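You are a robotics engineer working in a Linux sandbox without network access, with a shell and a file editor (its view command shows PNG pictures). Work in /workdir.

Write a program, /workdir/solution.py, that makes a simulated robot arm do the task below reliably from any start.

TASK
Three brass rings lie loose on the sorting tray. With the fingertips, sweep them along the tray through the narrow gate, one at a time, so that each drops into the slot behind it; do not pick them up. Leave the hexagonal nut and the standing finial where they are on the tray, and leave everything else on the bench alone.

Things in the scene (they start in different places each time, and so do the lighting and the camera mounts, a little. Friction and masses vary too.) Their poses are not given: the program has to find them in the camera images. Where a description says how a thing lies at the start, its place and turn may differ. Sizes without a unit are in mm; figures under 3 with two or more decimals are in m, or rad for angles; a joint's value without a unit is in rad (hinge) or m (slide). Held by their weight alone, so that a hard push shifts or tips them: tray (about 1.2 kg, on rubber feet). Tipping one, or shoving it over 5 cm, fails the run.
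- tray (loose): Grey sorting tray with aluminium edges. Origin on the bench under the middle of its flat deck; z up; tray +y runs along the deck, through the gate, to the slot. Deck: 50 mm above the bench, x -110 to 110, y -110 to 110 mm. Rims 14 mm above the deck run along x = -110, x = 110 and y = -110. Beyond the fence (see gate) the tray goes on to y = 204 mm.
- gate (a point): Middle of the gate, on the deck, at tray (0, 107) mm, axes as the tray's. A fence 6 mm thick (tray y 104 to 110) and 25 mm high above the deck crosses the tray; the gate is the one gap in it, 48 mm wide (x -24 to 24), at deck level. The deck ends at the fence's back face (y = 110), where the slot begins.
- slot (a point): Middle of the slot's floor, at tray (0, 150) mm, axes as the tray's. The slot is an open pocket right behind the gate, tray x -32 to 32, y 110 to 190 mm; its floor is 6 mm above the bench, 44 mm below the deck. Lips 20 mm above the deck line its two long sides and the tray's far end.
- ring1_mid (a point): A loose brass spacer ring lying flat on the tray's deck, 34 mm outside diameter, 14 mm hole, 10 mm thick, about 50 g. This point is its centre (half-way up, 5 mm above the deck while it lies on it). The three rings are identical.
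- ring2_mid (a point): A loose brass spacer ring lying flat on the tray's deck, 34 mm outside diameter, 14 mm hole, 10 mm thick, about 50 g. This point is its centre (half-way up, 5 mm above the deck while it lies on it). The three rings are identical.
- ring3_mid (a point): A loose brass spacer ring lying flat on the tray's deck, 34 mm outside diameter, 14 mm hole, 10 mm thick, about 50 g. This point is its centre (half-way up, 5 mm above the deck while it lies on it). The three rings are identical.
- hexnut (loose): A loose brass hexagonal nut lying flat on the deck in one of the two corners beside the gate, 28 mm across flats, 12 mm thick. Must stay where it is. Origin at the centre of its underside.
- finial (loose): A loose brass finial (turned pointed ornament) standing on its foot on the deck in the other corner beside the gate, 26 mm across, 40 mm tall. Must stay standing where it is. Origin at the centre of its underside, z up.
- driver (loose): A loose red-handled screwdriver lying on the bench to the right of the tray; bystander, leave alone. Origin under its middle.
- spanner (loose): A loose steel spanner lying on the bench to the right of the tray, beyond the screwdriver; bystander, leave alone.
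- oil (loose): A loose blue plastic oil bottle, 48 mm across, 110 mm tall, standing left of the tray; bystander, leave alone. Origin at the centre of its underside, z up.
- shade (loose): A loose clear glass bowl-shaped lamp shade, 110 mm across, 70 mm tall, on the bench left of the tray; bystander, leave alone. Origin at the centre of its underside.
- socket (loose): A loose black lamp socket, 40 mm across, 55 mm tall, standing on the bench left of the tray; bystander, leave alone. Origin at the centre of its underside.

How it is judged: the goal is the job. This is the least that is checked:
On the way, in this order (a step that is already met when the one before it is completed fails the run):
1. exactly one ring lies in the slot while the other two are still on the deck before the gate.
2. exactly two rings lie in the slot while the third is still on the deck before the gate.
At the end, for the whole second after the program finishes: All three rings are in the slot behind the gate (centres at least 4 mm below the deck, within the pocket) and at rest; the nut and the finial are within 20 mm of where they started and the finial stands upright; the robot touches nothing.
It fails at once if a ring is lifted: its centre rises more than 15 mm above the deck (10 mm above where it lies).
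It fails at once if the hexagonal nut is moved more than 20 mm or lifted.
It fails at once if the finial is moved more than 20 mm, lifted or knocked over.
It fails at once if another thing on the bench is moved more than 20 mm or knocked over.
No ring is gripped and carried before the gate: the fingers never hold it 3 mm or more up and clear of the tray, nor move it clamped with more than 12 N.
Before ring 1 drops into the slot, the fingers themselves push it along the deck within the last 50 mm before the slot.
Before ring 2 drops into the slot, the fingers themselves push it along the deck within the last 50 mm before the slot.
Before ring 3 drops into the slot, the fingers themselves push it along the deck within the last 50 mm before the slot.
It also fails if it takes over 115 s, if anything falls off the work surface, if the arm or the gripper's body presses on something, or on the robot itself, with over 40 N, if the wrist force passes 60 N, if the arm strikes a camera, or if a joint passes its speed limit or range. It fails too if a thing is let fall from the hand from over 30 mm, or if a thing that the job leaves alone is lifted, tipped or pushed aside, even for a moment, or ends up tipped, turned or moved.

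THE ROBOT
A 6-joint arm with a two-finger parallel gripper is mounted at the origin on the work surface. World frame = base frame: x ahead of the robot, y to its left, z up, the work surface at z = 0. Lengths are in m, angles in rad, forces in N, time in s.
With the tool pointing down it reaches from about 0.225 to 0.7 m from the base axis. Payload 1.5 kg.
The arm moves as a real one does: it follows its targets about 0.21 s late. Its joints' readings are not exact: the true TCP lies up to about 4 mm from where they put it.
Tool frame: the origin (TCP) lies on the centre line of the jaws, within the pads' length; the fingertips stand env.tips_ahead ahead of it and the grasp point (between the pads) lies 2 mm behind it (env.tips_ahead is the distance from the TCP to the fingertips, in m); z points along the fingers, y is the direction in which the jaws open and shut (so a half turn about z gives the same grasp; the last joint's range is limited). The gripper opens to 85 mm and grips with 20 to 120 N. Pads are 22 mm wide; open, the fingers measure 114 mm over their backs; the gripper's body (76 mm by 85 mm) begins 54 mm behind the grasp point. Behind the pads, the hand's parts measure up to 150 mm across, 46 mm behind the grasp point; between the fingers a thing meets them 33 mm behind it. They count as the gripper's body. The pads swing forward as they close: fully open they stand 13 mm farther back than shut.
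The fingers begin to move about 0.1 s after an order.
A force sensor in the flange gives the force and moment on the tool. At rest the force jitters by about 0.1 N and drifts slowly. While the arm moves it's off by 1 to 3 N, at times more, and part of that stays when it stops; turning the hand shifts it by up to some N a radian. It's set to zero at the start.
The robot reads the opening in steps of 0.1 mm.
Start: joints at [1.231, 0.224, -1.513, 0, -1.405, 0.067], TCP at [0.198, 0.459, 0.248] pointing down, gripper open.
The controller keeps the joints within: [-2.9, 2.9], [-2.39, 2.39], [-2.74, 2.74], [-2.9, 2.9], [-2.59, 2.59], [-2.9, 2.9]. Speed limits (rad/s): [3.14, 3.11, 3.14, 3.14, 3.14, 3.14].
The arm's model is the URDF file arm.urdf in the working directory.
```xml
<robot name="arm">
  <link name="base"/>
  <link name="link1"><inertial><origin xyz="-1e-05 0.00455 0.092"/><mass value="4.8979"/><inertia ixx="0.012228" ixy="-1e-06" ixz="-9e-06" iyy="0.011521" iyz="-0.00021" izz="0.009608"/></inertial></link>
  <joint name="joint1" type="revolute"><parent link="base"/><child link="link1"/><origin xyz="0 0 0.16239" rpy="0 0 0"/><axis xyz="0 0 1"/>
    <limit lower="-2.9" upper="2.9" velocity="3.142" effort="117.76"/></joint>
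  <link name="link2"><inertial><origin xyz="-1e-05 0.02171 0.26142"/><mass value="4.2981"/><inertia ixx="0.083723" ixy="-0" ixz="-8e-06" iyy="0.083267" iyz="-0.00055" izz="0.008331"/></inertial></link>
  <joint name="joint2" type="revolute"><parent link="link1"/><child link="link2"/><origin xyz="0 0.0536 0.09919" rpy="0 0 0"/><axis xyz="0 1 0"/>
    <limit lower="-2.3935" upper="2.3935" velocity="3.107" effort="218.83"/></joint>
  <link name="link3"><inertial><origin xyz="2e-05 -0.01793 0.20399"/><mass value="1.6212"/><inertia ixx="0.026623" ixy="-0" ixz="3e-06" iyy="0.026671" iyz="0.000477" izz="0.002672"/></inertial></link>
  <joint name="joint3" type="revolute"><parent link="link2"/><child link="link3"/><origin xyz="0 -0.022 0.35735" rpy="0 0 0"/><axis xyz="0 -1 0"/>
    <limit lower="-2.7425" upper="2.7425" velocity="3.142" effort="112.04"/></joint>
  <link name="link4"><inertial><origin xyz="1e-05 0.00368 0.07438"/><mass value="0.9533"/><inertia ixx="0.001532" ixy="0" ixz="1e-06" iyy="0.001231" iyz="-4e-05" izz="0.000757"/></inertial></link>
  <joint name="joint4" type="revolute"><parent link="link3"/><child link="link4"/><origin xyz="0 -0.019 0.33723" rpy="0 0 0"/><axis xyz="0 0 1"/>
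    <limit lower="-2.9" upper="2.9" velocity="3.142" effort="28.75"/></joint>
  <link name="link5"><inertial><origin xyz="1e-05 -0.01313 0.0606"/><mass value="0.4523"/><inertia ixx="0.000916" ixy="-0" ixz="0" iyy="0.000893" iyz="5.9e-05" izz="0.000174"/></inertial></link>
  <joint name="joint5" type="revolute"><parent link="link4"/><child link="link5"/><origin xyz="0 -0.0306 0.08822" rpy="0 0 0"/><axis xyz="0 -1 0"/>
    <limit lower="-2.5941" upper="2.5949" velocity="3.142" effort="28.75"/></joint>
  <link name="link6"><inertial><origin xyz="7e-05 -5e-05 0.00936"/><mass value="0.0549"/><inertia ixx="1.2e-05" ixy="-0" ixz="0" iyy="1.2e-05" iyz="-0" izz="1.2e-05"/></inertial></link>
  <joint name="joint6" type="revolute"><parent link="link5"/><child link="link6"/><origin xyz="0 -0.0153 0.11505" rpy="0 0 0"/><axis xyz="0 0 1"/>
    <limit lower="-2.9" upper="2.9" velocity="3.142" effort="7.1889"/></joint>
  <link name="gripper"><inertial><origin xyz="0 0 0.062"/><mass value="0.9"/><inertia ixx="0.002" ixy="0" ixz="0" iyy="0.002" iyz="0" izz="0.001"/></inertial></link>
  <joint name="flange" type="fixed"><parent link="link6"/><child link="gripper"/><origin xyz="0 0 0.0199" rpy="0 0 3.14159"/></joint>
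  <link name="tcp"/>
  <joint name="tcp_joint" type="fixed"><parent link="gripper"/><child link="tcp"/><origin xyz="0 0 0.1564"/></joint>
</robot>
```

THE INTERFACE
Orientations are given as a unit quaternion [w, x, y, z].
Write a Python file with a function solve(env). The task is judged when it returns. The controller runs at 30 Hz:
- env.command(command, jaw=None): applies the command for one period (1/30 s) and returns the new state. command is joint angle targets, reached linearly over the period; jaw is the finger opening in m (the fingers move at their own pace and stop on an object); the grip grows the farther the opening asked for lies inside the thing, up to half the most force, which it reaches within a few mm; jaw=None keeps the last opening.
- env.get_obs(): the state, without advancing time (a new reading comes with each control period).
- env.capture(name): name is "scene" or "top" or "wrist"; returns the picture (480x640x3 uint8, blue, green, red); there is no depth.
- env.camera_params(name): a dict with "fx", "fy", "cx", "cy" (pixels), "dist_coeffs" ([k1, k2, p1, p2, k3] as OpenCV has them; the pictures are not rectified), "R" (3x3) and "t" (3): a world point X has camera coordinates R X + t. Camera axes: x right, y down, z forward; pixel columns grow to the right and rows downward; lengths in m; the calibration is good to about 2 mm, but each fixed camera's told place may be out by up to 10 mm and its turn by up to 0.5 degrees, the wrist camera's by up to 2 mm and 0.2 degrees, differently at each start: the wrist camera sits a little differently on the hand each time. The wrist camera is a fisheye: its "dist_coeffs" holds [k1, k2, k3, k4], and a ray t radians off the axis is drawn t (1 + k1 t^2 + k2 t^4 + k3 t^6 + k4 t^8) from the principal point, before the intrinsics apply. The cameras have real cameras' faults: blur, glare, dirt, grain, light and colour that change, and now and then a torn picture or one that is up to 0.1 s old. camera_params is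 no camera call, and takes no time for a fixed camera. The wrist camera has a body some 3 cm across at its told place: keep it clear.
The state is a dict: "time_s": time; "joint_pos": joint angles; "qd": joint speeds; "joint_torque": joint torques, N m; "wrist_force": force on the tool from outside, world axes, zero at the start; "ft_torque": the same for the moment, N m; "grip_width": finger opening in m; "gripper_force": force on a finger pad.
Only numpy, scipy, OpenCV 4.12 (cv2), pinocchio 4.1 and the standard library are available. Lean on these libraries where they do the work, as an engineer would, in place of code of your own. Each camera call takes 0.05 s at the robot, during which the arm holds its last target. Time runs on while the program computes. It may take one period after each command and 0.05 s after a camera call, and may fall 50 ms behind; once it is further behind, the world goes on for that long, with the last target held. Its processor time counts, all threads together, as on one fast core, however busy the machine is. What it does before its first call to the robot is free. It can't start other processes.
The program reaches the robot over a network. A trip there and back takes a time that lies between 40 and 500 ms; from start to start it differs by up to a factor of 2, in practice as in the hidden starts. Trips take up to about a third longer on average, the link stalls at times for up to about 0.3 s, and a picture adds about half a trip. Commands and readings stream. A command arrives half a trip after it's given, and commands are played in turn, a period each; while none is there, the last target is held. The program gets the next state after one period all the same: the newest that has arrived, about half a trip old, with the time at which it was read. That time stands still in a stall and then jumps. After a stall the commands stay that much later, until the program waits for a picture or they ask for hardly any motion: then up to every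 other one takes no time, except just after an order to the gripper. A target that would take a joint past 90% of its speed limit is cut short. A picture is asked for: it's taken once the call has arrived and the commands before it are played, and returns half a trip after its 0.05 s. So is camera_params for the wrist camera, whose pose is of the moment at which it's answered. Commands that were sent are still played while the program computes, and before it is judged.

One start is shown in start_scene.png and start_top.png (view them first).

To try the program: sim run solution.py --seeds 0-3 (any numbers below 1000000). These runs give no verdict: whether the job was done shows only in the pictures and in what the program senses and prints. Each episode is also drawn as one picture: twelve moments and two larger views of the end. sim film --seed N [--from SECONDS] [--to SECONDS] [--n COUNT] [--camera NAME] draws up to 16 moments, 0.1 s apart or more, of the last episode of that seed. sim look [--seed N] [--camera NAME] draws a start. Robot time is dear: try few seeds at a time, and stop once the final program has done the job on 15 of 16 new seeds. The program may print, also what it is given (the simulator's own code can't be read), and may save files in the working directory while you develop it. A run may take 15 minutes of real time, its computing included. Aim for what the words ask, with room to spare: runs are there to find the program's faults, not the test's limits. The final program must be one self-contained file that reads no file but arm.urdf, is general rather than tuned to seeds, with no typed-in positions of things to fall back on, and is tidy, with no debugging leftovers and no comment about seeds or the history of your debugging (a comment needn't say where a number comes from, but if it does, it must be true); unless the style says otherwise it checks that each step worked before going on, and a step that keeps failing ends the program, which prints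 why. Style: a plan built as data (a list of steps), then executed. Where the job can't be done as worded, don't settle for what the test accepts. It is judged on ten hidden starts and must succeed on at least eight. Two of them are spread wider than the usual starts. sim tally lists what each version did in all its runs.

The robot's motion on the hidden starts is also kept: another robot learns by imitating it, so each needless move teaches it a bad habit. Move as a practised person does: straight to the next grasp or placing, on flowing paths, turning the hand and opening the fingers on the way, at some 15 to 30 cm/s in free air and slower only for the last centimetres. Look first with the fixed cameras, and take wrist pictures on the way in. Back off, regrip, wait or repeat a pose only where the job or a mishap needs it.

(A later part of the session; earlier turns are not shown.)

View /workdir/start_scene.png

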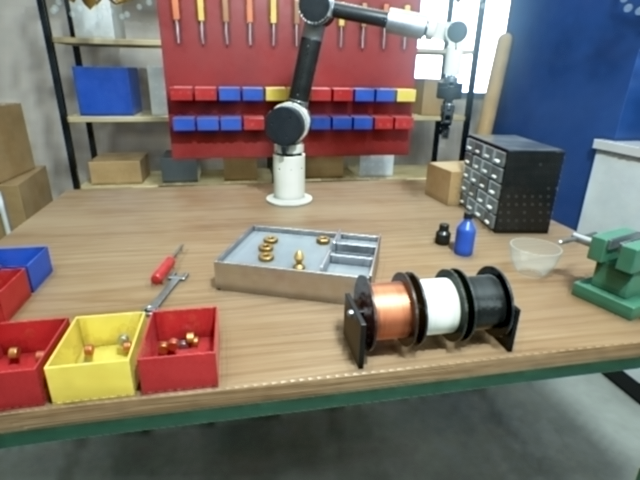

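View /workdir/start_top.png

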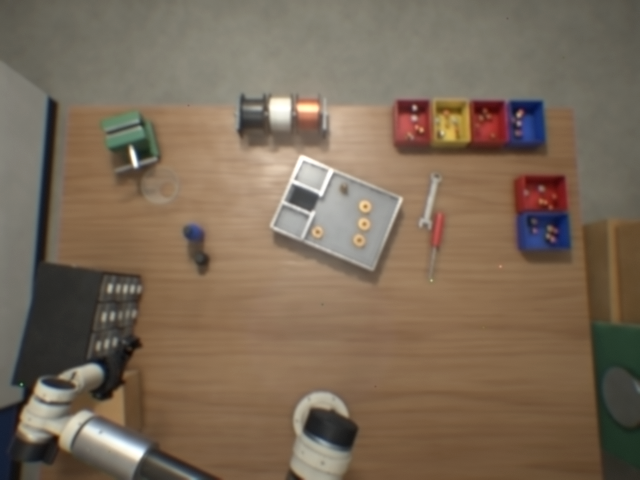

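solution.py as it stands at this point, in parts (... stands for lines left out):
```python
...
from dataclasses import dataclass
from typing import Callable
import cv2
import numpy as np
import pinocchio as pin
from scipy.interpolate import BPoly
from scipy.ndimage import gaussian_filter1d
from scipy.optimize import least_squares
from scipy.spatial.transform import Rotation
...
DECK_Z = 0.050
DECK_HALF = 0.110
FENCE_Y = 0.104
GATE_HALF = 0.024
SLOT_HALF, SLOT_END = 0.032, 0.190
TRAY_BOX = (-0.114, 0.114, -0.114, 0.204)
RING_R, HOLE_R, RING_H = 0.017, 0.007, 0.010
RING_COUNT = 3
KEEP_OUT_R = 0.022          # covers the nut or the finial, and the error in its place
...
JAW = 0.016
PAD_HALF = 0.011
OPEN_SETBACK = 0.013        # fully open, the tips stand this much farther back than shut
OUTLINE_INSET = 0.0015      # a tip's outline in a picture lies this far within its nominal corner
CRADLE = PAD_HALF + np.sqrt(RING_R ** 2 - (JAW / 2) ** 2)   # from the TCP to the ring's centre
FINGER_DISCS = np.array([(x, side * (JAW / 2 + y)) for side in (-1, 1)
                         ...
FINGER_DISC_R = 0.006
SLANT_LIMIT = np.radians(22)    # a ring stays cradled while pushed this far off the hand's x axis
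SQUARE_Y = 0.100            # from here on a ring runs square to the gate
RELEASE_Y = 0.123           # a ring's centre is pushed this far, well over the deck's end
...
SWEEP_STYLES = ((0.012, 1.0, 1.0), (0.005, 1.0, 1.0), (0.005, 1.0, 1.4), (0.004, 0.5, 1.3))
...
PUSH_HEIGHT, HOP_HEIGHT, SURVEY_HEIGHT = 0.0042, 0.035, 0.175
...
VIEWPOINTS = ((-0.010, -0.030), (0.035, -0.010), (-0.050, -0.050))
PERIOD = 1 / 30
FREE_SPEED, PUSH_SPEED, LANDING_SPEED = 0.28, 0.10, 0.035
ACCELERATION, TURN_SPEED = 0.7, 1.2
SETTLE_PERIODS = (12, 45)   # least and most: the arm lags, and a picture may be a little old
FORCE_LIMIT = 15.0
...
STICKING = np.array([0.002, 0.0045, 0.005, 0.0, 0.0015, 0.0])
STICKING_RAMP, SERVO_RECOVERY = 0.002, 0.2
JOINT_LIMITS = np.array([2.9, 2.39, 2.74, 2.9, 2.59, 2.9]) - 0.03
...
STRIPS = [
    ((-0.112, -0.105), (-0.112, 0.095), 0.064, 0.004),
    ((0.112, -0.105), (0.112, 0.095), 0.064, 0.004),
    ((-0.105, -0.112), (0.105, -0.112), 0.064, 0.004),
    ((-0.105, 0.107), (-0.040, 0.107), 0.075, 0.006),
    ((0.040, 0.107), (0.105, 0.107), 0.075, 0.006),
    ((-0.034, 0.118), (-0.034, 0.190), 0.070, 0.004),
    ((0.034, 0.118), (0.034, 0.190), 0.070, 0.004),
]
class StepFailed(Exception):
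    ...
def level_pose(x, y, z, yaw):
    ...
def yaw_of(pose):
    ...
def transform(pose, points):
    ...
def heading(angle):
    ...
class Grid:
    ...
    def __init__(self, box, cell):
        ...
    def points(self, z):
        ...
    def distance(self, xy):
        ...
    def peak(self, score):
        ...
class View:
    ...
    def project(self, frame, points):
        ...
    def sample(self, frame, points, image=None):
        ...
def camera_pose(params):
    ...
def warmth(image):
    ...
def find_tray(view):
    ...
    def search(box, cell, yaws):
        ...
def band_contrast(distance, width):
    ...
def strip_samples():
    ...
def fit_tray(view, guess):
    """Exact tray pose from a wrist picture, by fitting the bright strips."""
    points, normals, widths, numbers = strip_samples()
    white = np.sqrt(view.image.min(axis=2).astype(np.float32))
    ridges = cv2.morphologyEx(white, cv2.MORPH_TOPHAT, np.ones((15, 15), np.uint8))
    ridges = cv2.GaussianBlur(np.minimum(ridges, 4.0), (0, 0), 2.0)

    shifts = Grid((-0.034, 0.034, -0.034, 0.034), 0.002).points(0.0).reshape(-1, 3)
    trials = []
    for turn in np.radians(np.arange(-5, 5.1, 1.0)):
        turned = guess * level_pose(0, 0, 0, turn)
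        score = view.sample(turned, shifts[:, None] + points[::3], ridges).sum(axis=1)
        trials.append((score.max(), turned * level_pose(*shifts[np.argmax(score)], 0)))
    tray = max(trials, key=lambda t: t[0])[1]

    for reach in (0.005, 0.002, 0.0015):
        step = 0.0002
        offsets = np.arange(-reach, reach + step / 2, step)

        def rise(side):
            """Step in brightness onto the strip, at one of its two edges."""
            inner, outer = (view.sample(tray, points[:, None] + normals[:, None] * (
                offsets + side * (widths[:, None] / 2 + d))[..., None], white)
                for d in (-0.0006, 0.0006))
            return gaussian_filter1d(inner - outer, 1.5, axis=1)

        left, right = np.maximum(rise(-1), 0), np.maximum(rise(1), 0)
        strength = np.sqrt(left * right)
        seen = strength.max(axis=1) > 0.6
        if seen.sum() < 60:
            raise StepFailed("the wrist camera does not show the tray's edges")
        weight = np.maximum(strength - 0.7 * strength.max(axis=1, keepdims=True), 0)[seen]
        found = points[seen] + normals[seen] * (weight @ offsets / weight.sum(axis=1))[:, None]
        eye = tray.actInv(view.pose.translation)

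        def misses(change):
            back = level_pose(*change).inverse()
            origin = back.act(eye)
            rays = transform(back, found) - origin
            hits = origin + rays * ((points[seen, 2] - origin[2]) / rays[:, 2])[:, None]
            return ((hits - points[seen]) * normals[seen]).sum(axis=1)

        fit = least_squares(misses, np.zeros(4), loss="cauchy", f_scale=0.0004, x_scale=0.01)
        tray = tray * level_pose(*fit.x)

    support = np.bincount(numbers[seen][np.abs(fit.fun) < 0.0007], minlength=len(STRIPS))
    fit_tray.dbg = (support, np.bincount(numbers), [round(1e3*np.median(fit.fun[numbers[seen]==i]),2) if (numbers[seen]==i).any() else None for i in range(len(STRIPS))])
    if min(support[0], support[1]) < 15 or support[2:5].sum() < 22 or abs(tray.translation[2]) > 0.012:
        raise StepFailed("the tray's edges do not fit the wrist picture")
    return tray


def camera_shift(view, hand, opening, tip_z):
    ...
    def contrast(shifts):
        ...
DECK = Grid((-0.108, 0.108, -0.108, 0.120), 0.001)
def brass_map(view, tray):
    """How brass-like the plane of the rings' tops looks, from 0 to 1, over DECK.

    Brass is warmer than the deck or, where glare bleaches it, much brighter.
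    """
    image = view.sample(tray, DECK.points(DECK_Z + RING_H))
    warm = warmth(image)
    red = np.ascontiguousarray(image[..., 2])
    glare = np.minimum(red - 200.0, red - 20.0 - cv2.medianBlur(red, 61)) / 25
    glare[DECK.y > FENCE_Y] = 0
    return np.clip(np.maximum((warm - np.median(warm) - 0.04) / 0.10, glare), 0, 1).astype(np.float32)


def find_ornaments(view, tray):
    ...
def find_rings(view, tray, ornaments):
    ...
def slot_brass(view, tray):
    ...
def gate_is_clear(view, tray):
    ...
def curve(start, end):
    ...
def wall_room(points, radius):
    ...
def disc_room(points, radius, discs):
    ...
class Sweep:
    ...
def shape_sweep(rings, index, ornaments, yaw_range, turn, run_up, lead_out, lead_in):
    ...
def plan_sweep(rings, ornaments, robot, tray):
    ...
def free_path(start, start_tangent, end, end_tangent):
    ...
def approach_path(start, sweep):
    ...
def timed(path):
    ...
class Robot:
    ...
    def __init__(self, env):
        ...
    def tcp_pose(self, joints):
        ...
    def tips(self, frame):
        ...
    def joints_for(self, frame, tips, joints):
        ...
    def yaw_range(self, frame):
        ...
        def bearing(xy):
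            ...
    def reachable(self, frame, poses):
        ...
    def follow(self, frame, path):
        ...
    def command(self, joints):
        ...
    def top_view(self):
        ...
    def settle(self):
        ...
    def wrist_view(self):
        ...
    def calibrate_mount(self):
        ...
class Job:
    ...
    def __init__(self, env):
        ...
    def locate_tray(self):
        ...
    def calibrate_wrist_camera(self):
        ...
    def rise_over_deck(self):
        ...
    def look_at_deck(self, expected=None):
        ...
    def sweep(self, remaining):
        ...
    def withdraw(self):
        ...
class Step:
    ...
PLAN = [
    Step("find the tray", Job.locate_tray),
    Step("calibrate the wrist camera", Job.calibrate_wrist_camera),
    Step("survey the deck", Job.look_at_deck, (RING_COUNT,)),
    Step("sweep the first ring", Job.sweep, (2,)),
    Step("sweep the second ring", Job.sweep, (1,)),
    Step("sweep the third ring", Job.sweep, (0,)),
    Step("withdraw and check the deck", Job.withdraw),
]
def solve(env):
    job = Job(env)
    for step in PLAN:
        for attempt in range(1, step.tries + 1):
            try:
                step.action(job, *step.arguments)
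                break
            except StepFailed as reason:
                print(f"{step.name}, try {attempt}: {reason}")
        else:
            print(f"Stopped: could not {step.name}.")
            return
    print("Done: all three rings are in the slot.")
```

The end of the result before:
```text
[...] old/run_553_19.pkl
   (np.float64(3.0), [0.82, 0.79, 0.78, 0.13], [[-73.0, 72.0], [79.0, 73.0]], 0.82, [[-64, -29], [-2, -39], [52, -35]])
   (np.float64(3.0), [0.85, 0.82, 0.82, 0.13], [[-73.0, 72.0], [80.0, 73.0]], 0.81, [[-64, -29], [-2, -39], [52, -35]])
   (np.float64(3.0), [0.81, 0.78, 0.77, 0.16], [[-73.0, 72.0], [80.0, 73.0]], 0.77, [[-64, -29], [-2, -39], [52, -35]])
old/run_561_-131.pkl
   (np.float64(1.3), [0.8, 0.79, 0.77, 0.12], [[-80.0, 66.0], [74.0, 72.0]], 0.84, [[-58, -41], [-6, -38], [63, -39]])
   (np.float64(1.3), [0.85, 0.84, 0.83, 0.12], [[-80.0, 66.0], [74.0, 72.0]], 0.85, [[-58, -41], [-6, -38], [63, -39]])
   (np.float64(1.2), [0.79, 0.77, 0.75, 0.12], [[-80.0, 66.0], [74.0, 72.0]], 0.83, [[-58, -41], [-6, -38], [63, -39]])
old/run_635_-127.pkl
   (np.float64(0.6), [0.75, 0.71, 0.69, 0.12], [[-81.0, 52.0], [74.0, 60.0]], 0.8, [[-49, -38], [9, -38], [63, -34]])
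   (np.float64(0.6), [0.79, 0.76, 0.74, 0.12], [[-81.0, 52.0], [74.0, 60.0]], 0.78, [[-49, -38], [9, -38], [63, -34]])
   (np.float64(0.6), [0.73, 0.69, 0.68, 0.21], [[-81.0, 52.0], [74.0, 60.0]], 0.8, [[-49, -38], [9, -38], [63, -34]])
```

```bash
cd /workdir; python3 - <<'E'
import re
s=open('part1.py').read()+open('part2.py').read()
s=''.join(l for l in s.splitlines(True) if '.dbg' not in l and '"DBG' not in l)
s=s.replace("    return np.clip(np.maximum((warm - np.median(warm) - 0.04) / 0.10, glare), 0, 1).astype(np.float32)",
"    colour = (warm - np.median(warm) - 0.04) / 0.10\n    return np.maximum(np.clip(colour, 0, 1), np.clip(glare, 0, 0.7)).astype(np.float32)")
s=s.replace("    if min(support[0], support[1]) < 15 or support[2:5].sum() < 22 or abs(tray.translation[2]) > 0.012:",
"    lengthwise, crosswise = support[:2].min(), support[2:5].sum()\n    if lengthwise < 15 or crosswise < 22 or abs(tray.translation[2]) > 0.012:")
s=s.replace('''                print(f"{step.name}, try {attempt}: {reason}")
        else:
            print(f"Stopped: could not {step.name}.")
            return
''','''                print(f"{step.name}, try {attempt}: {reason}")
        else:
            print(f"Stopped: could not {step.name}.")
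            return
        print(f"{job.robot.state['time_s']:5.1f} s  {step.name}: ok")
''')
s=s.replace('''        print(f"{job.robot.state['time_s']:5.1f} s''','''        print(f"{env.get_obs()['time_s']:5.1f} s''')
open('solution.py','w').write(s)
E
cat solution.py; awk 'length>108' solution.py
```

```text
"""Sweep three brass rings through the gate of a sorting tray, one at a time.

The top camera finds the tray roughly.  On the way in, the wrist camera fits the
tray's bright edges and finds the rings.  The slightly parted fingertips then
cradle one ring after another and push it along a curve that ends square to the
gate.  Lengths are in m, angles in rad.
"""
from dataclasses import dataclass
from typing import Callable

import cv2
import numpy as np
import pinocchio as pin
from scipy.interpolate import BPoly
from scipy.ndimage import gaussian_filter1d
from scipy.optimize import least_squares
from scipy.spatial.transform import Rotation

cv2.setNumThreads(1)

# The tray and its contents, in the tray's frame.
DECK_Z = 0.050
DECK_HALF = 0.110
FENCE_Y = 0.104
GATE_HALF = 0.024
SLOT_HALF, SLOT_END = 0.032, 0.190
TRAY_BOX = (-0.114, 0.114, -0.114, 0.204)
RING_R, HOLE_R, RING_H = 0.017, 0.007, 0.010
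RING_COUNT = 3
KEEP_OUT_R = 0.022          # covers the nut or the finial, and the error in its place

# The hand as a pusher: its x axis, the camera's side, leads; the ring sits between the pads' edges.
JAW = 0.016
PAD_HALF = 0.011
OPEN_SETBACK = 0.013        # fully open, the tips stand this much farther back than shut
OUTLINE_INSET = 0.0015      # a tip's outline in a picture lies this far within its nominal corner
CRADLE = PAD_HALF + np.sqrt(RING_R ** 2 - (JAW / 2) ** 2)   # from the TCP to the ring's centre
FINGER_DISCS = np.array([(x, side * (JAW / 2 + y)) for side in (-1, 1)
                         for x, y in ((-0.006, 0.004), (0.006, 0.004), (0.0, 0.009))])
FINGER_DISC_R = 0.006
SLANT_LIMIT = np.radians(22)    # a ring stays cradled while pushed this far off the hand's x axis
SQUARE_Y = 0.100            # from here on a ring runs square to the gate
RELEASE_Y = 0.123           # a ring's centre is pushed this far, well over the deck's end
# Sweeps from roomy to cramped: the gap between fingers and ring on landing, and the
# lengths of the curve's two end tangents as shares of the distance to the gate.
SWEEP_STYLES = ((0.012, 1.0, 1.0), (0.005, 1.0, 1.0), (0.005, 1.0, 1.4), (0.004, 0.5, 1.3))

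# Heights of the fingertips above the deck.
PUSH_HEIGHT, HOP_HEIGHT, SURVEY_HEIGHT = 0.0042, 0.035, 0.175
# Where the hand looks at the deck from; it goes on to the next place if a look fails.
VIEWPOINTS = ((-0.010, -0.030), (0.035, -0.010), (-0.050, -0.050))

PERIOD = 1 / 30
FREE_SPEED, PUSH_SPEED, LANDING_SPEED = 0.28, 0.10, 0.035
ACCELERATION, TURN_SPEED = 0.7, 1.2
SETTLE_PERIODS = (12, 45)   # least and most: the arm lags, and a picture may be a little old
FORCE_LIMIT = 15.0
# A joint that reverses sticks for about twice this angle, until its servo makes up the loss.
STICKING = np.array([0.002, 0.0045, 0.005, 0.0, 0.0015, 0.0])
STICKING_RAMP, SERVO_RECOVERY = 0.002, 0.2
JOINT_LIMITS = np.array([2.9, 2.39, 2.74, 2.9, 2.59, 2.9]) - 0.03

# Bright top faces of the tray's rims, fence and lips: start (x, y), end (x, y), height, width.
STRIPS = [
    ((-0.112, -0.105), (-0.112, 0.095), 0.064, 0.004),
    ((0.112, -0.105), (0.112, 0.095), 0.064, 0.004),
    ((-0.105, -0.112), (0.105, -0.112), 0.064, 0.004),
    ((-0.105, 0.107), (-0.040, 0.107), 0.075, 0.006),
    ((0.040, 0.107), (0.105, 0.107), 0.075, 0.006),
    ((-0.034, 0.118), (-0.034, 0.190), 0.070, 0.004),
    ((0.034, 0.118), (0.034, 0.190), 0.070, 0.004),
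]


class StepFailed(Exception):
    """A step did not have the effect it should have had."""


# ---------------------------------------------------------------- geometry

def level_pose(x, y, z, yaw):
    return pin.SE3(Rotation.from_euler("z", yaw).as_matrix(), np.array([x, y, z], float))


def yaw_of(pose):
    return np.arctan2(pose.rotation[1, 0], pose.rotation[0, 0])


def transform(pose, points):
    return points @ pose.rotation.T + pose.translation


def heading(angle):
    return np.stack([np.cos(angle), np.sin(angle)], -1)


class Grid:
    """A raster over a rectangle: columns run along x and rows along y."""

    def __init__(self, box, cell):
        self.cell = cell
        self.x, self.y = np.meshgrid(np.arange(box[0], box[1] + cell / 2, cell),
                                     np.arange(box[2], box[3] + cell / 2, cell))

    def points(self, z):
        return np.stack([self.x, self.y, np.full_like(self.x, z)], -1)

    def distance(self, xy):
        return np.hypot(self.x - xy[0], self.y - xy[1])

    def peak(self, score):
        at = np.unravel_index(np.argmax(score), score.shape)
        return np.array([self.x[at], self.y[at]]), score[at]


@dataclass
class View:
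    """A picture with its calibration and the camera's pose in the world."""
    image: np.ndarray
    params: dict
    pose: pin.SE3

    def project(self, frame, points):
        """Pixels of points given in `frame` (in numpy: OpenCV is slow on whole rasters)."""
        x, y, z = np.moveaxis(transform(self.pose.actInv(frame), points), -1, 0)
        p, k = self.params, self.params["dist_coeffs"]
        if len(k) == 4:
            r = np.hypot(x, y) + 1e-12
            t = np.arctan2(r, z)
            scale = t * np.polyval([k[3], k[2], k[1], k[0], 1], t * t) / r
            u, v = x * scale, y * scale
        else:
            x, y = x / z, y / z
            r2 = x * x + y * y
            scale = np.polyval([k[4], k[1], k[0], 1], r2)
            u = x * scale + 2 * k[2] * x * y + k[3] * (r2 + 2 * x * x)
            v = y * scale + 2 * k[3] * x * y + k[2] * (r2 + 2 * y * y)
        return np.stack([p["fx"] * u + p["cx"], p["fy"] * v + p["cy"]], -1).astype(np.float32)

    def sample(self, frame, points, image=None):
        """The picture's values at a 2-D array of points given in `frame`."""
        image = self.image if image is None else image
        return cv2.remap(image, self.project(frame, points), None, cv2.INTER_LINEAR)


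def camera_pose(params):
    return pin.SE3(np.array(params["R"], float), np.array(params["t"], float)).inverse()


# -------------------------------------------------------------- perception

def warmth(image):
    """High on wood and brass, near zero on grey, whatever the brightness."""
    blue, green, red = cv2.split(image.astype(np.float32))
    return (red - blue) / (red + green + blue + 30)


def find_tray(view):
    """Rough tray pose from the top camera: a grey oblong on wood, with a dark slot."""
    smooth = cv2.GaussianBlur(view.image, (0, 0), 1.0)
    _, half_width, near_end, far_end = TRAY_BOX
    middle = (near_end + far_end) / 2

    def search(box, cell, yaws):
        bench, patch = Grid(box, cell), Grid((-0.22, 0.22, -0.22, 0.22), cell)
        image = view.sample(pin.SE3.Identity(), bench.points(DECK_Z + RING_H), smooth)
        warm = warmth(image)
        grey, wood = np.percentile(warm, [3, 75])
        warm = (np.minimum(warm, wood) / max(wood - grey, 0.05)).astype(np.float32)
        light = np.log(image[..., 0].astype(np.float32) + 20)
        matches = []
        for yaw in yaws:
            c, s = np.cos(yaw), np.sin(yaw)
            x, y = c * patch.x + s * patch.y, c * patch.y - s * patch.x + middle
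            edge = np.maximum(np.abs(x) - half_width, np.maximum(y - far_end, near_end - y))
            slot = np.maximum(np.abs(x) - SLOT_HALF, np.maximum(y - SLOT_END, DECK_HALF - y))
            outline = cv2.filter2D(warm, -1, band_contrast(edge, 0.025))
            pocket = cv2.filter2D(light, -1, band_contrast(np.where(edge < 0, slot, 1.0), 0.030))
            matches.append((*bench.peak(outline + 0.4 * np.minimum(pocket, 1.2)), yaw))
        return max(matches, key=lambda m: m[1])

    (x, y), _, yaw = search((0.10, 0.90, -0.50, 0.50), 0.011, np.radians(np.arange(-180, 180, 10)))
    (x, y), score, yaw = search((x - 0.22, x + 0.22, y - 0.22, y + 0.22), 0.0055,
                                yaw + np.radians(np.arange(-8, 9, 2)))
    if score < 0.4:
        raise StepFailed("the top camera does not show the tray")
    return level_pose(x, y, 0.0, yaw) * level_pose(0, -middle, 0, 0)


def band_contrast(distance, width):
    """Kernel: the mean of a band outside an outline less that of a band inside it."""
    outer = (distance > 0) & (distance < width)
    inner = (distance <= 0) & (distance > -width)
    return (outer / outer.sum() - inner / inner.sum()).astype(np.float32)


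def strip_samples():
    """Points along the middles of the strips, with normals, widths and strip numbers."""
    rows = []
    for number, (a, b, z, width) in enumerate(STRIPS):
        along = np.subtract(b, a)
        length = np.linalg.norm(along)
        for xy in np.linspace(a, b, int(length / 0.004)):
            rows.append([*xy, z, along[1] / length, -along[0] / length, 0, width, number])
    rows = np.array(rows)
    return rows[:, :3], rows[:, 3:6], rows[:, 6], rows[:, 7].astype(int)


def fit_tray(view, guess):
    """Exact tray pose from a wrist picture, by fitting the bright strips."""
    points, normals, widths, numbers = strip_samples()
    white = np.sqrt(view.image.min(axis=2).astype(np.float32))
    ridges = cv2.morphologyEx(white, cv2.MORPH_TOPHAT, np.ones((15, 15), np.uint8))
    ridges = cv2.GaussianBlur(np.minimum(ridges, 4.0), (0, 0), 2.0)

    shifts = Grid((-0.034, 0.034, -0.034, 0.034), 0.002).points(0.0).reshape(-1, 3)
    trials = []
    for turn in np.radians(np.arange(-5, 5.1, 1.0)):
        turned = guess * level_pose(0, 0, 0, turn)
        score = view.sample(turned, shifts[:, None] + points[::3], ridges).sum(axis=1)
        trials.append((score.max(), turned * level_pose(*shifts[np.argmax(score)], 0)))
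    tray = max(trials, key=lambda t: t[0])[1]

    for reach in (0.005, 0.002, 0.0015):
        step = 0.0002
        offsets = np.arange(-reach, reach + step / 2, step)

        def rise(side):
            """Step in brightness onto the strip, at one of its two edges."""
            inner, outer = (view.sample(tray, points[:, None] + normals[:, None] * (
                offsets + side * (widths[:, None] / 2 + d))[..., None], white)
                for d in (-0.0006, 0.0006))
            return gaussian_filter1d(inner - outer, 1.5, axis=1)

        left, right = np.maximum(rise(-1), 0), np.maximum(rise(1), 0)
        strength = np.sqrt(left * right)
        seen = strength.max(axis=1) > 0.6
        if seen.sum() < 60:
            raise StepFailed("the wrist camera does not show the tray's edges")
        weight = np.maximum(strength - 0.7 * strength.max(axis=1, keepdims=True), 0)[seen]
        found = points[seen] + normals[seen] * (weight @ offsets / weight.sum(axis=1))[:, None]
        eye = tray.actInv(view.pose.translation)

        def misses(change):
            back = level_pose(*change).inverse()
            origin = back.act(eye)
            rays = transform(back, found) - origin
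            hits = origin + rays * ((points[seen, 2] - origin[2]) / rays[:, 2])[:, None]
            return ((hits - points[seen]) * normals[seen]).sum(axis=1)

        fit = least_squares(misses, np.zeros(4), loss="cauchy", f_scale=0.0004, x_scale=0.01)
        tray = tray * level_pose(*fit.x)

    support = np.bincount(numbers[seen][np.abs(fit.fun) < 0.0007], minlength=len(STRIPS))
    lengthwise, crosswise = support[:2].min(), support[2:5].sum()
    if lengthwise < 15 or crosswise < 22 or abs(tray.translation[2]) > 0.012:
        raise StepFailed("the tray's edges do not fit the wrist picture")
    return tray


def camera_shift(view, hand, opening, tip_z):
    """How far the wrist camera sits from its told place, from the open pads' outline.

    The shift is in the hand's frame; it is None if the outline does not show.
    """
    points, normals = [], []
    for side in (-1, 1):
        inner = side * opening / 2
        for x in np.linspace(-0.009, 0.005, 15):    # the tip's edge of the gripping face
            points.append((x, inner, tip_z - OUTLINE_INSET))
            normals.append((0, -side, 0))
        for y in np.linspace(0.002, 0.006, 8):      # the tip's edge on the camera's side
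            points.append((PAD_HALF - OUTLINE_INSET, inner + side * y, tip_z - OUTLINE_INSET))
            normals.append((1, 0, 0))
    points, normals = np.array(points), np.array(normals, float)
    wood = cv2.GaussianBlur(view.image[..., 2].astype(np.float32), (0, 0), 0.6)

    def contrast(shifts):
        at = points - shifts[:, None]
        outside, inside = (view.sample(hand, at + d * normals, wood) for d in (0.0004, -0.0004))
        return (outside - inside) / (outside + inside + 40)

    best = np.zeros(3)
    for reach, count in ((0.0035, 15), (0.0006, 9)):
        steps = np.linspace(-reach, reach, count)
        shifts = best + np.stack(np.meshgrid(steps, steps, steps), -1).reshape(-1, 3)
        score = contrast(shifts).mean(axis=1)
        weight = np.maximum(score - 0.95 * score.max(), 0) + 1e-12
        best = weight @ shifts / weight.sum()
    edges = [np.median(part) for part in np.split(contrast(best[None])[0], [15, 23, 38])]
    return best if min(edges[0], edges[2], max(edges[1], edges[3])) > 0.12 else None


DECK = Grid((-0.108, 0.108, -0.108, 0.120), 0.001)


def brass_map(view, tray):
    """How brass-like the plane of the rings' tops looks, from 0 to 1, over DECK.

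    Brass is warmer than the deck or, where glare bleaches it, much brighter.
    """
    image = view.sample(tray, DECK.points(DECK_Z + RING_H))
    warm = warmth(image)
    red = np.ascontiguousarray(image[..., 2])
    glare = np.minimum(red - 200.0, red - 20.0 - cv2.medianBlur(red, 61)) / 25
    glare[DECK.y > FENCE_Y] = 0
    colour = (warm - np.median(warm) - 0.04) / 0.10
    return np.maximum(np.clip(colour, 0, 1), np.clip(glare, 0, 0.7)).astype(np.float32)


def find_ornaments(view, tray):
    """Places of the nut and the finial: the patch of brass in each corner beside the gate."""
    outline = Grid((-0.024, 0.024, -0.024, 0.024), DECK.cell).distance((0, 0)) - 0.015
    score = -cv2.filter2D(brass_map(view, tray), -1, band_contrast(outline, 0.009))
    inside = (np.abs(DECK.x) < 0.098) & (DECK.y < 0.094)
    places = []
    for side in (-1, 1):
        corner = inside & (DECK.distance((side * DECK_HALF, FENCE_Y)) < 0.088)
        place, quality = DECK.peak(score * corner)
        if quality < 0.2:
            raise StepFailed("the nut or the finial is not to be seen")
        places.append(place)
    return places


def find_rings(view, tray, ornaments):
    """Centres of the rings that lie on the deck."""
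    radius = Grid((-0.022, 0.022, -0.022, 0.022), DECK.cell).distance((0, 0))
    metal = (radius > HOLE_R) & (radius < RING_R - 0.0005)
    around = (radius < 0.021) & ~metal
    kernel = (metal / metal.sum() - around / around.sum()).astype(np.float32)
    image = view.sample(tray, DECK.points(DECK_Z + RING_H)).astype(np.float32)
    score = cv2.filter2D(brass_map(view, tray), -1, kernel, borderType=cv2.BORDER_CONSTANT)
    # A ring's lit top locates it better than its outline, which includes the shaded side.
    shine = cv2.filter2D(image[..., 2] - 0.7 * image[..., 0], -1, kernel)
    score[DECK.y > DECK_HALF + 0.004] = 0
< truncated lines 337-362 >
...--------- planning
# A path is an array of rows (x, y, z, yaw, speed limit) of the fingertips.

def curve(start, end):
    """A polynomial between two lists (point, derivatives...); returns its points and tangents."""
    spline = BPoly.from_derivatives([0, 1], [np.array(start, float), np.array(end, float)])
    s = np.linspace(0, 1, 80)
    return spline(s), spline(s, 1)


def wall_room(points, radius):
    """Least room between discs of one radius at `points` and the rims or the fence."""
    x, y = np.abs(points[..., 0]), points[..., 1]
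    fence = np.hypot(np.maximum(GATE_HALF - x, 0), np.maximum(FENCE_Y - y, 0))
    return min(DECK_HALF - x.max(), DECK_HALF + y.min(), fence.min()) - radius


def disc_room(points, radius, discs):
    """Least room between discs of one radius at `points` and other discs (centre, radius)."""
    return min((np.linalg.norm(points - centre, axis=-1).min() - size - radius
                for centre, size in discs), default=np.inf)


@dataclass
class Sweep:
    """One ring's way to the slot, in the tray's frame."""
    ring: int
    path: np.ndarray
    brushes_ring: bool
    cost: float


def shape_sweep(rings, index, ornaments, yaw_range, turn, run_up, lead_out, lead_in):
    """The sweep that sets off `turn` away from the straight line to the gate; None if blocked."""
    ring = rings[index]
    others = [(r, RING_R) for i, r in enumerate(rings) if i != index]
    keep_out = [(place, KEEP_OUT_R) for place in ornaments]
    square = np.array([0.0, max(SQUARE_Y, min(ring[1] + 0.020, RELEASE_Y - 0.002))])
    span = np.linalg.norm(square - ring)
    ahead = heading(np.arctan2(*(square - ring)[::-1]) + turn)
    track, tangents = curve([ring, lead_out * span * ahead], [square, (0, lead_in * span), (0, 0)])
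    track = np.vstack([ring - run_up * ahead, track, (0, RELEASE_Y)])
    course = np.pad(np.unwrap(np.arctan2(tangents[:, 1], tangents[:, 0])), 1, mode="edge")
    yaw = np.clip(course, *yaw_range(track - CRADLE * heading(course)))
    slant = np.abs(yaw - course).max()
    tips = track - CRADLE * heading(yaw)
    fingers = (tips[:, None] + FINGER_DISCS[:, :1] * heading(yaw)[:, None]
               + FINGER_DISCS[:, 1:] * heading(yaw + np.pi / 2)[:, None])

    fixed = min(wall_room(track[1:], RING_R) + 0.002, wall_room(fingers, FINGER_DISC_R))
    landing = disc_room(fingers[0], FINGER_DISC_R, others)
    spared = min(disc_room(track[1:], RING_R, keep_out), disc_room(fingers, FINGER_DISC_R, keep_out))
    if min(fixed, landing, spared) < 0.002 or slant > SLANT_LIMIT:
        return None
    loose = min(disc_room(track[1:], RING_R, others), disc_room(fingers, FINGER_DISC_R, others))
    tightness = sum(max(wanted - room, 0) for wanted, room in
                    ((0.004, fixed), (0.005, landing), (0.008, spared), (0.005, loose)))
    cost = span + 0.03 * np.abs(np.diff(course)).sum() + 0.2 * slant + 20 * tightness
    speed = np.where(np.arange(len(yaw)) < 2, LANDING_SPEED, PUSH_SPEED)
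    path = np.column_stack([tips, np.full_like(yaw, DECK_Z + PUSH_HEIGHT), yaw, speed])
    return Sweep(index, path, loose < 0.002, cost)


def plan_sweep(rings, ornaments, robot, tray):
    """Choose the ring and the curve that are shortest and keep clear of everything else."""
    yaw_range = robot.yaw_range(tray)
    for style in SWEEP_STYLES:
        sweeps = [shape_sweep(rings, index, ornaments, yaw_range, turn, *style)
                  for index in range(len(rings))
                  for turn in np.radians([0, 8, -8, 16, -16, 25, -25, 35, -35, 50, -50])]
        for sweep in sorted(filter(None, sweeps), key=lambda s: s.cost):
            if robot.reachable(tray, sweep.path[::9]):
                return sweep
    raise StepFailed("no ring has a clear way to the gate")


def free_path(start, start_tangent, end, end_tangent):
    """A flowing move through the air between two poses (x, y, z, yaw)."""
    turn = (end[3] - start[3] + np.pi) % (2 * np.pi) - np.pi
    rows, _ = curve([np.append(start[:3], end[3] - turn), np.append(start_tangent, 0)],
                    [end[:4], np.append(end_tangent, 0)])
    return np.column_stack([rows, np.full(len(rows), FREE_SPEED)])


def approach_path(start, sweep):
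    """From anywhere above the deck, over the other rings and down behind the ring to be pushed."""
    end = sweep.path[0]
    low = start[2] < DECK_Z + HOP_HEIGHT
    rise = 4 * HOP_HEIGHT
    path = free_path(start, (0, 0, rise) if low else np.append(end[:2] - start[:2], 0) * 1.5,
                     end, (0, 0, -rise))
    path[:, 4] = np.minimum(FREE_SPEED, LANDING_SPEED + 6 * np.linalg.norm(path[:, :3] - end[:3], axis=1))
    return path


def timed(path):
    """Poses along a path, one for each control period, starting and ending at rest."""
    metric = np.array([1, 1, 1, FREE_SPEED / TURN_SPEED / 2])
    arc = np.append(0, np.cumsum(np.linalg.norm(np.diff(path[:, :4], axis=0) * metric, axis=1)))
    s, ds = np.linspace(0, max(arc[-1], 1e-6), max(int(arc[-1] / 0.0005), 8), retstep=True)
    rows = np.column_stack([np.interp(s, arc, column) for column in path.T])
    slope = np.gradient(gaussian_filter1d(rows[:, :4], 2, axis=0, mode="nearest"), ds, axis=0)
    bend = np.linalg.norm(np.gradient(slope[:, :3], ds, axis=0), axis=1)
    limit = np.minimum.reduce([rows[:, 4], np.sqrt(ACCELERATION / (bend + 1e-6)),
                               TURN_SPEED / (np.abs(slope[:, 3]) + 1e-6)]) ** 2
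    limit[[0, -1]] = 0
    ramp = 2 * ACCELERATION * s
    speed = np.sqrt(np.maximum(0, np.minimum(
        np.minimum.accumulate(limit - ramp) + ramp,
        np.minimum.accumulate((limit + ramp)[::-1])[::-1] - ramp)))
    times = np.append(0, np.cumsum(2 * ds / (speed[1:] + speed[:-1])))
    ticks = np.arange(-PERIOD, times[-1] + 3 * PERIOD, PERIOD)
    progress = gaussian_filter1d(np.interp(ticks, times, s), 1.0, mode="nearest")
    return np.column_stack([np.interp(progress, s, column) for column in rows.T[:4]])


# ------------------------------------------------------------------- robot

class Robot:
    """The arm with its fingers pointing down, and the cameras."""

    def __init__(self, env):
        self.env = env
        self.model = pin.buildModelFromUrdf("arm.urdf")
        self.data = self.model.createData()
        self.tcp = self.model.getFrameId("tcp")
        self.state = env.get_obs()
        self.target = np.array(self.state["joint_pos"])
        self.drag, self.nudge = np.zeros(6), np.zeros(6)
        self.wrist_params = env.camera_params("wrist")
        self.mount = self.tcp_pose(self.target).actInv(camera_pose(self.wrist_params))

    def tcp_pose(self, joints):
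        pin.framesForwardKinematics(self.model, self.data, joints)
        return self.data.oMf[self.tcp].copy()

    def tips(self, frame):
        """The fingertips' commanded pose (x, y, z, yaw) in `frame`."""
        pose = frame.actInv(self.tcp_pose(self.target))
        return np.append(pose.act(np.array([0, 0, self.env.tips_ahead])), yaw_of(pose))

    def joints_for(self, frame, tips, joints):
        """Joint angles near `joints` that put the fingertips at a pose, or None."""
        down = pin.SE3(np.diag([1.0, -1.0, -1.0]), np.array([0, 0, self.env.tips_ahead]))
        goal = frame * level_pose(*tips[:4]) * down
        for _ in range(30):
            error = pin.log6(self.tcp_pose(joints).actInv(goal)).vector
            if np.abs(error).max() < 1e-5:
                return joints if np.all(np.abs(joints) < JOINT_LIMITS) else None
            jacobian = pin.computeFrameJacobian(self.model, self.data, joints, self.tcp)
            change = np.linalg.solve(jacobian, error)
            joints = joints + change / max(1.0, np.abs(change).max() / 0.4)
        return None

    def yaw_range(self, frame):
        """A function giving the least and most hand yaw that the last joint allows at points (x, y)."""
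        def bearing(xy):
            x, y = (xy @ frame.rotation[:2, :2].T + frame.translation[:2]).T
            return np.arctan2(y, x)

        now = self.tips(frame)
        middle = now[3] + self.target[5] - bearing(now[:2])
        half = JOINT_LIMITS[5] - 0.05
        return lambda xy: (middle + bearing(xy) - half, middle + bearing(xy) + half)

    def reachable(self, frame, poses):
        return all(self.joints_for(frame, pose, self.target) is not None for pose in poses)

    def follow(self, frame, path):
        """Run along a path and come to rest; on meeting something hard, back off and give up."""
        rest = np.array(self.state["wrist_force"])
        sent = [self.target]
        for pose in timed(path):
            joints = self.joints_for(frame, pose, self.target)
            if joints is None:
                raise StepFailed("the path leaves the arm's reach")
            self.command(joints)
            sent.append(joints)
            force = np.linalg.norm(self.state["wrist_force"] - rest)
            if force > FORCE_LIMIT:
                for joints in sent[:-25:-1]:
                    self.command(joints)
                self.settle()
                raise StepFailed(f"the hand met {force:.0f} N on its way")
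        self.settle()

    def command(self, joints):
        """Send one target, with a fading nudge that helps each joint through a reversal."""
        drag = np.clip(self.drag + (joints - self.target) / STICKING_RAMP, -1, 1)
        self.nudge = self.nudge * np.exp(-PERIOD / SERVO_RECOVERY) + STICKING * (drag - self.drag)
        self.target, self.drag = joints, drag
        self.state = self.env.command(joints + self.nudge, jaw=JAW)

    def top_view(self):
        params = self.env.camera_params("top")
        return View(self.env.capture("top"), params, camera_pose(params))

    def settle(self):
        """Hold the target until the arm has caught up with it."""
        least, most = SETTLE_PERIODS
        goal = self.tcp_pose(self.target).translation
        for held in range(most):
            gap = np.linalg.norm(self.tcp_pose(self.state["joint_pos"]).translation - goal)
            if held >= least and gap < 0.003:
                return
            self.command(self.target)

    def wrist_view(self):
        """A wrist picture; the arm must be at rest."""
        image = self.env.capture("wrist")
        self.state = self.env.get_obs()
        return View(image, self.wrist_params, self.tcp_pose(self.state["joint_pos"]) * self.mount)

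    def calibrate_mount(self):
        """Correct the wrist camera's told place by where it sees the open fingertips."""
        for _ in range(2):
            view = self.wrist_view()
            shift = camera_shift(view, self.tcp_pose(self.state["joint_pos"]),
                                 self.state["grip_width"], self.env.tips_ahead - OPEN_SETBACK)
            if shift is not None:
                self.mount = level_pose(*shift, 0) * self.mount
                return
        print("The fingertips do not show clearly; the wrist camera's told place is used.")


# --------------------------------------------------------------------- job

class Job:
    """What is known of the scene, and the actions that the plan is made of."""

    def __init__(self, env):
        self.robot = Robot(env)
        self.tray = None
        self.ornaments = None
        self.failed_looks = 0
        self.rings = None       # those on the deck; None while their places are in doubt
        self.brass = np.False_  # how the slot looked after the last sweep

    def locate_tray(self):
        self.tray = find_tray(self.robot.top_view())

    def calibrate_wrist_camera(self):
        self.robot.calibrate_mount()

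    def rise_over_deck(self):
        start = self.robot.tips(self.tray)
        end = np.array([*VIEWPOINTS[self.failed_looks % len(VIEWPOINTS)], DECK_Z + SURVEY_HEIGHT, np.pi / 2])
        way = end[:3] - start[:3]
        if np.linalg.norm(way) > 0.003:
            low = start[2] < DECK_Z + HOP_HEIGHT
            self.robot.follow(self.tray, free_path(start, (0, 0, way[2]) if low else way, end, way))

    def look_at_deck(self, expected=None):
        """Measure the tray and its contents; `expected` is the number of rings, if known."""
        self.rise_over_deck()
        view = self.robot.wrist_view()
        try:
            self.tray = fit_tray(view, self.tray)
            ornaments = self.ornaments or find_ornaments(view, self.tray)
            rings = find_rings(view, self.tray, ornaments)
            if expected is not None and len(rings) != expected:
                raise StepFailed(f"{len(rings)} rings are to be seen on the deck")
        except StepFailed:
            self.failed_looks += 1
            raise
        self.ornaments, self.rings = ornaments, rings

    def sweep(self, remaining):
        """Push one ring into the slot, so that `remaining` stay on the deck."""
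        if self.rings is None:
            self.look_at_deck()
        if len(self.rings) <= remaining:
            return
        rings, self.rings = self.rings, None
        sweep = plan_sweep(rings, self.ornaments, self.robot, self.tray)
        approach = approach_path(self.robot.tips(self.tray), sweep)
        self.robot.follow(self.tray, np.vstack([approach, sweep.path[1:]]))
        view = self.robot.wrist_view()
        before, self.brass = self.brass, slot_brass(view, self.tray)
        if np.sum(self.brass & ~before) < 120 or not gate_is_clear(view, self.tray):
            raise StepFailed("the ring was not seen to arrive in the slot")
        if not sweep.brushes_ring:
            self.rings = rings[:sweep.ring] + rings[sweep.ring + 1:]

    def withdraw(self):
        """Rise clear and see the deck empty; a further try first sweeps what was left."""
        if self.rings:
            self.sweep(len(self.rings) - 1)
        self.look_at_deck()
        if self.rings:
            raise StepFailed("a ring is still on the deck")


@dataclass
class Step:
    name: str
    action: Callable
    arguments: tuple = ()
    tries: int = 3


PLAN = [
    Step("find the tray", Job.locate_tray),
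    Step("calibrate the wrist camera", Job.calibrate_wrist_camera),
    Step("survey the deck", Job.look_at_deck, (RING_COUNT,)),
    Step("sweep the first ring", Job.sweep, (2,)),
    Step("sweep the second ring", Job.sweep, (1,)),
    Step("sweep the third ring", Job.sweep, (0,)),
    Step("withdraw and check the deck", Job.withdraw),
]


def solve(env):
    job = Job(env)
    for step in PLAN:
        for attempt in range(1, step.tries + 1):
            try:
                step.action(job, *step.arguments)
                break
            except StepFailed as reason:
                print(f"{step.name}, try {attempt}: {reason}")
        else:
            print(f"Stopped: could not {step.name}.")
            return
        print(f"{env.get_obs()['time_s']:5.1f} s  {step.name}: ok")
    print("Done: all three rings are in the slot.")
        end = np.array([*VIEWPOINTS[self.failed_looks % len(VIEWPOINTS)], DECK_Z + SURVEY_HEIGHT, np.pi / 2])
```

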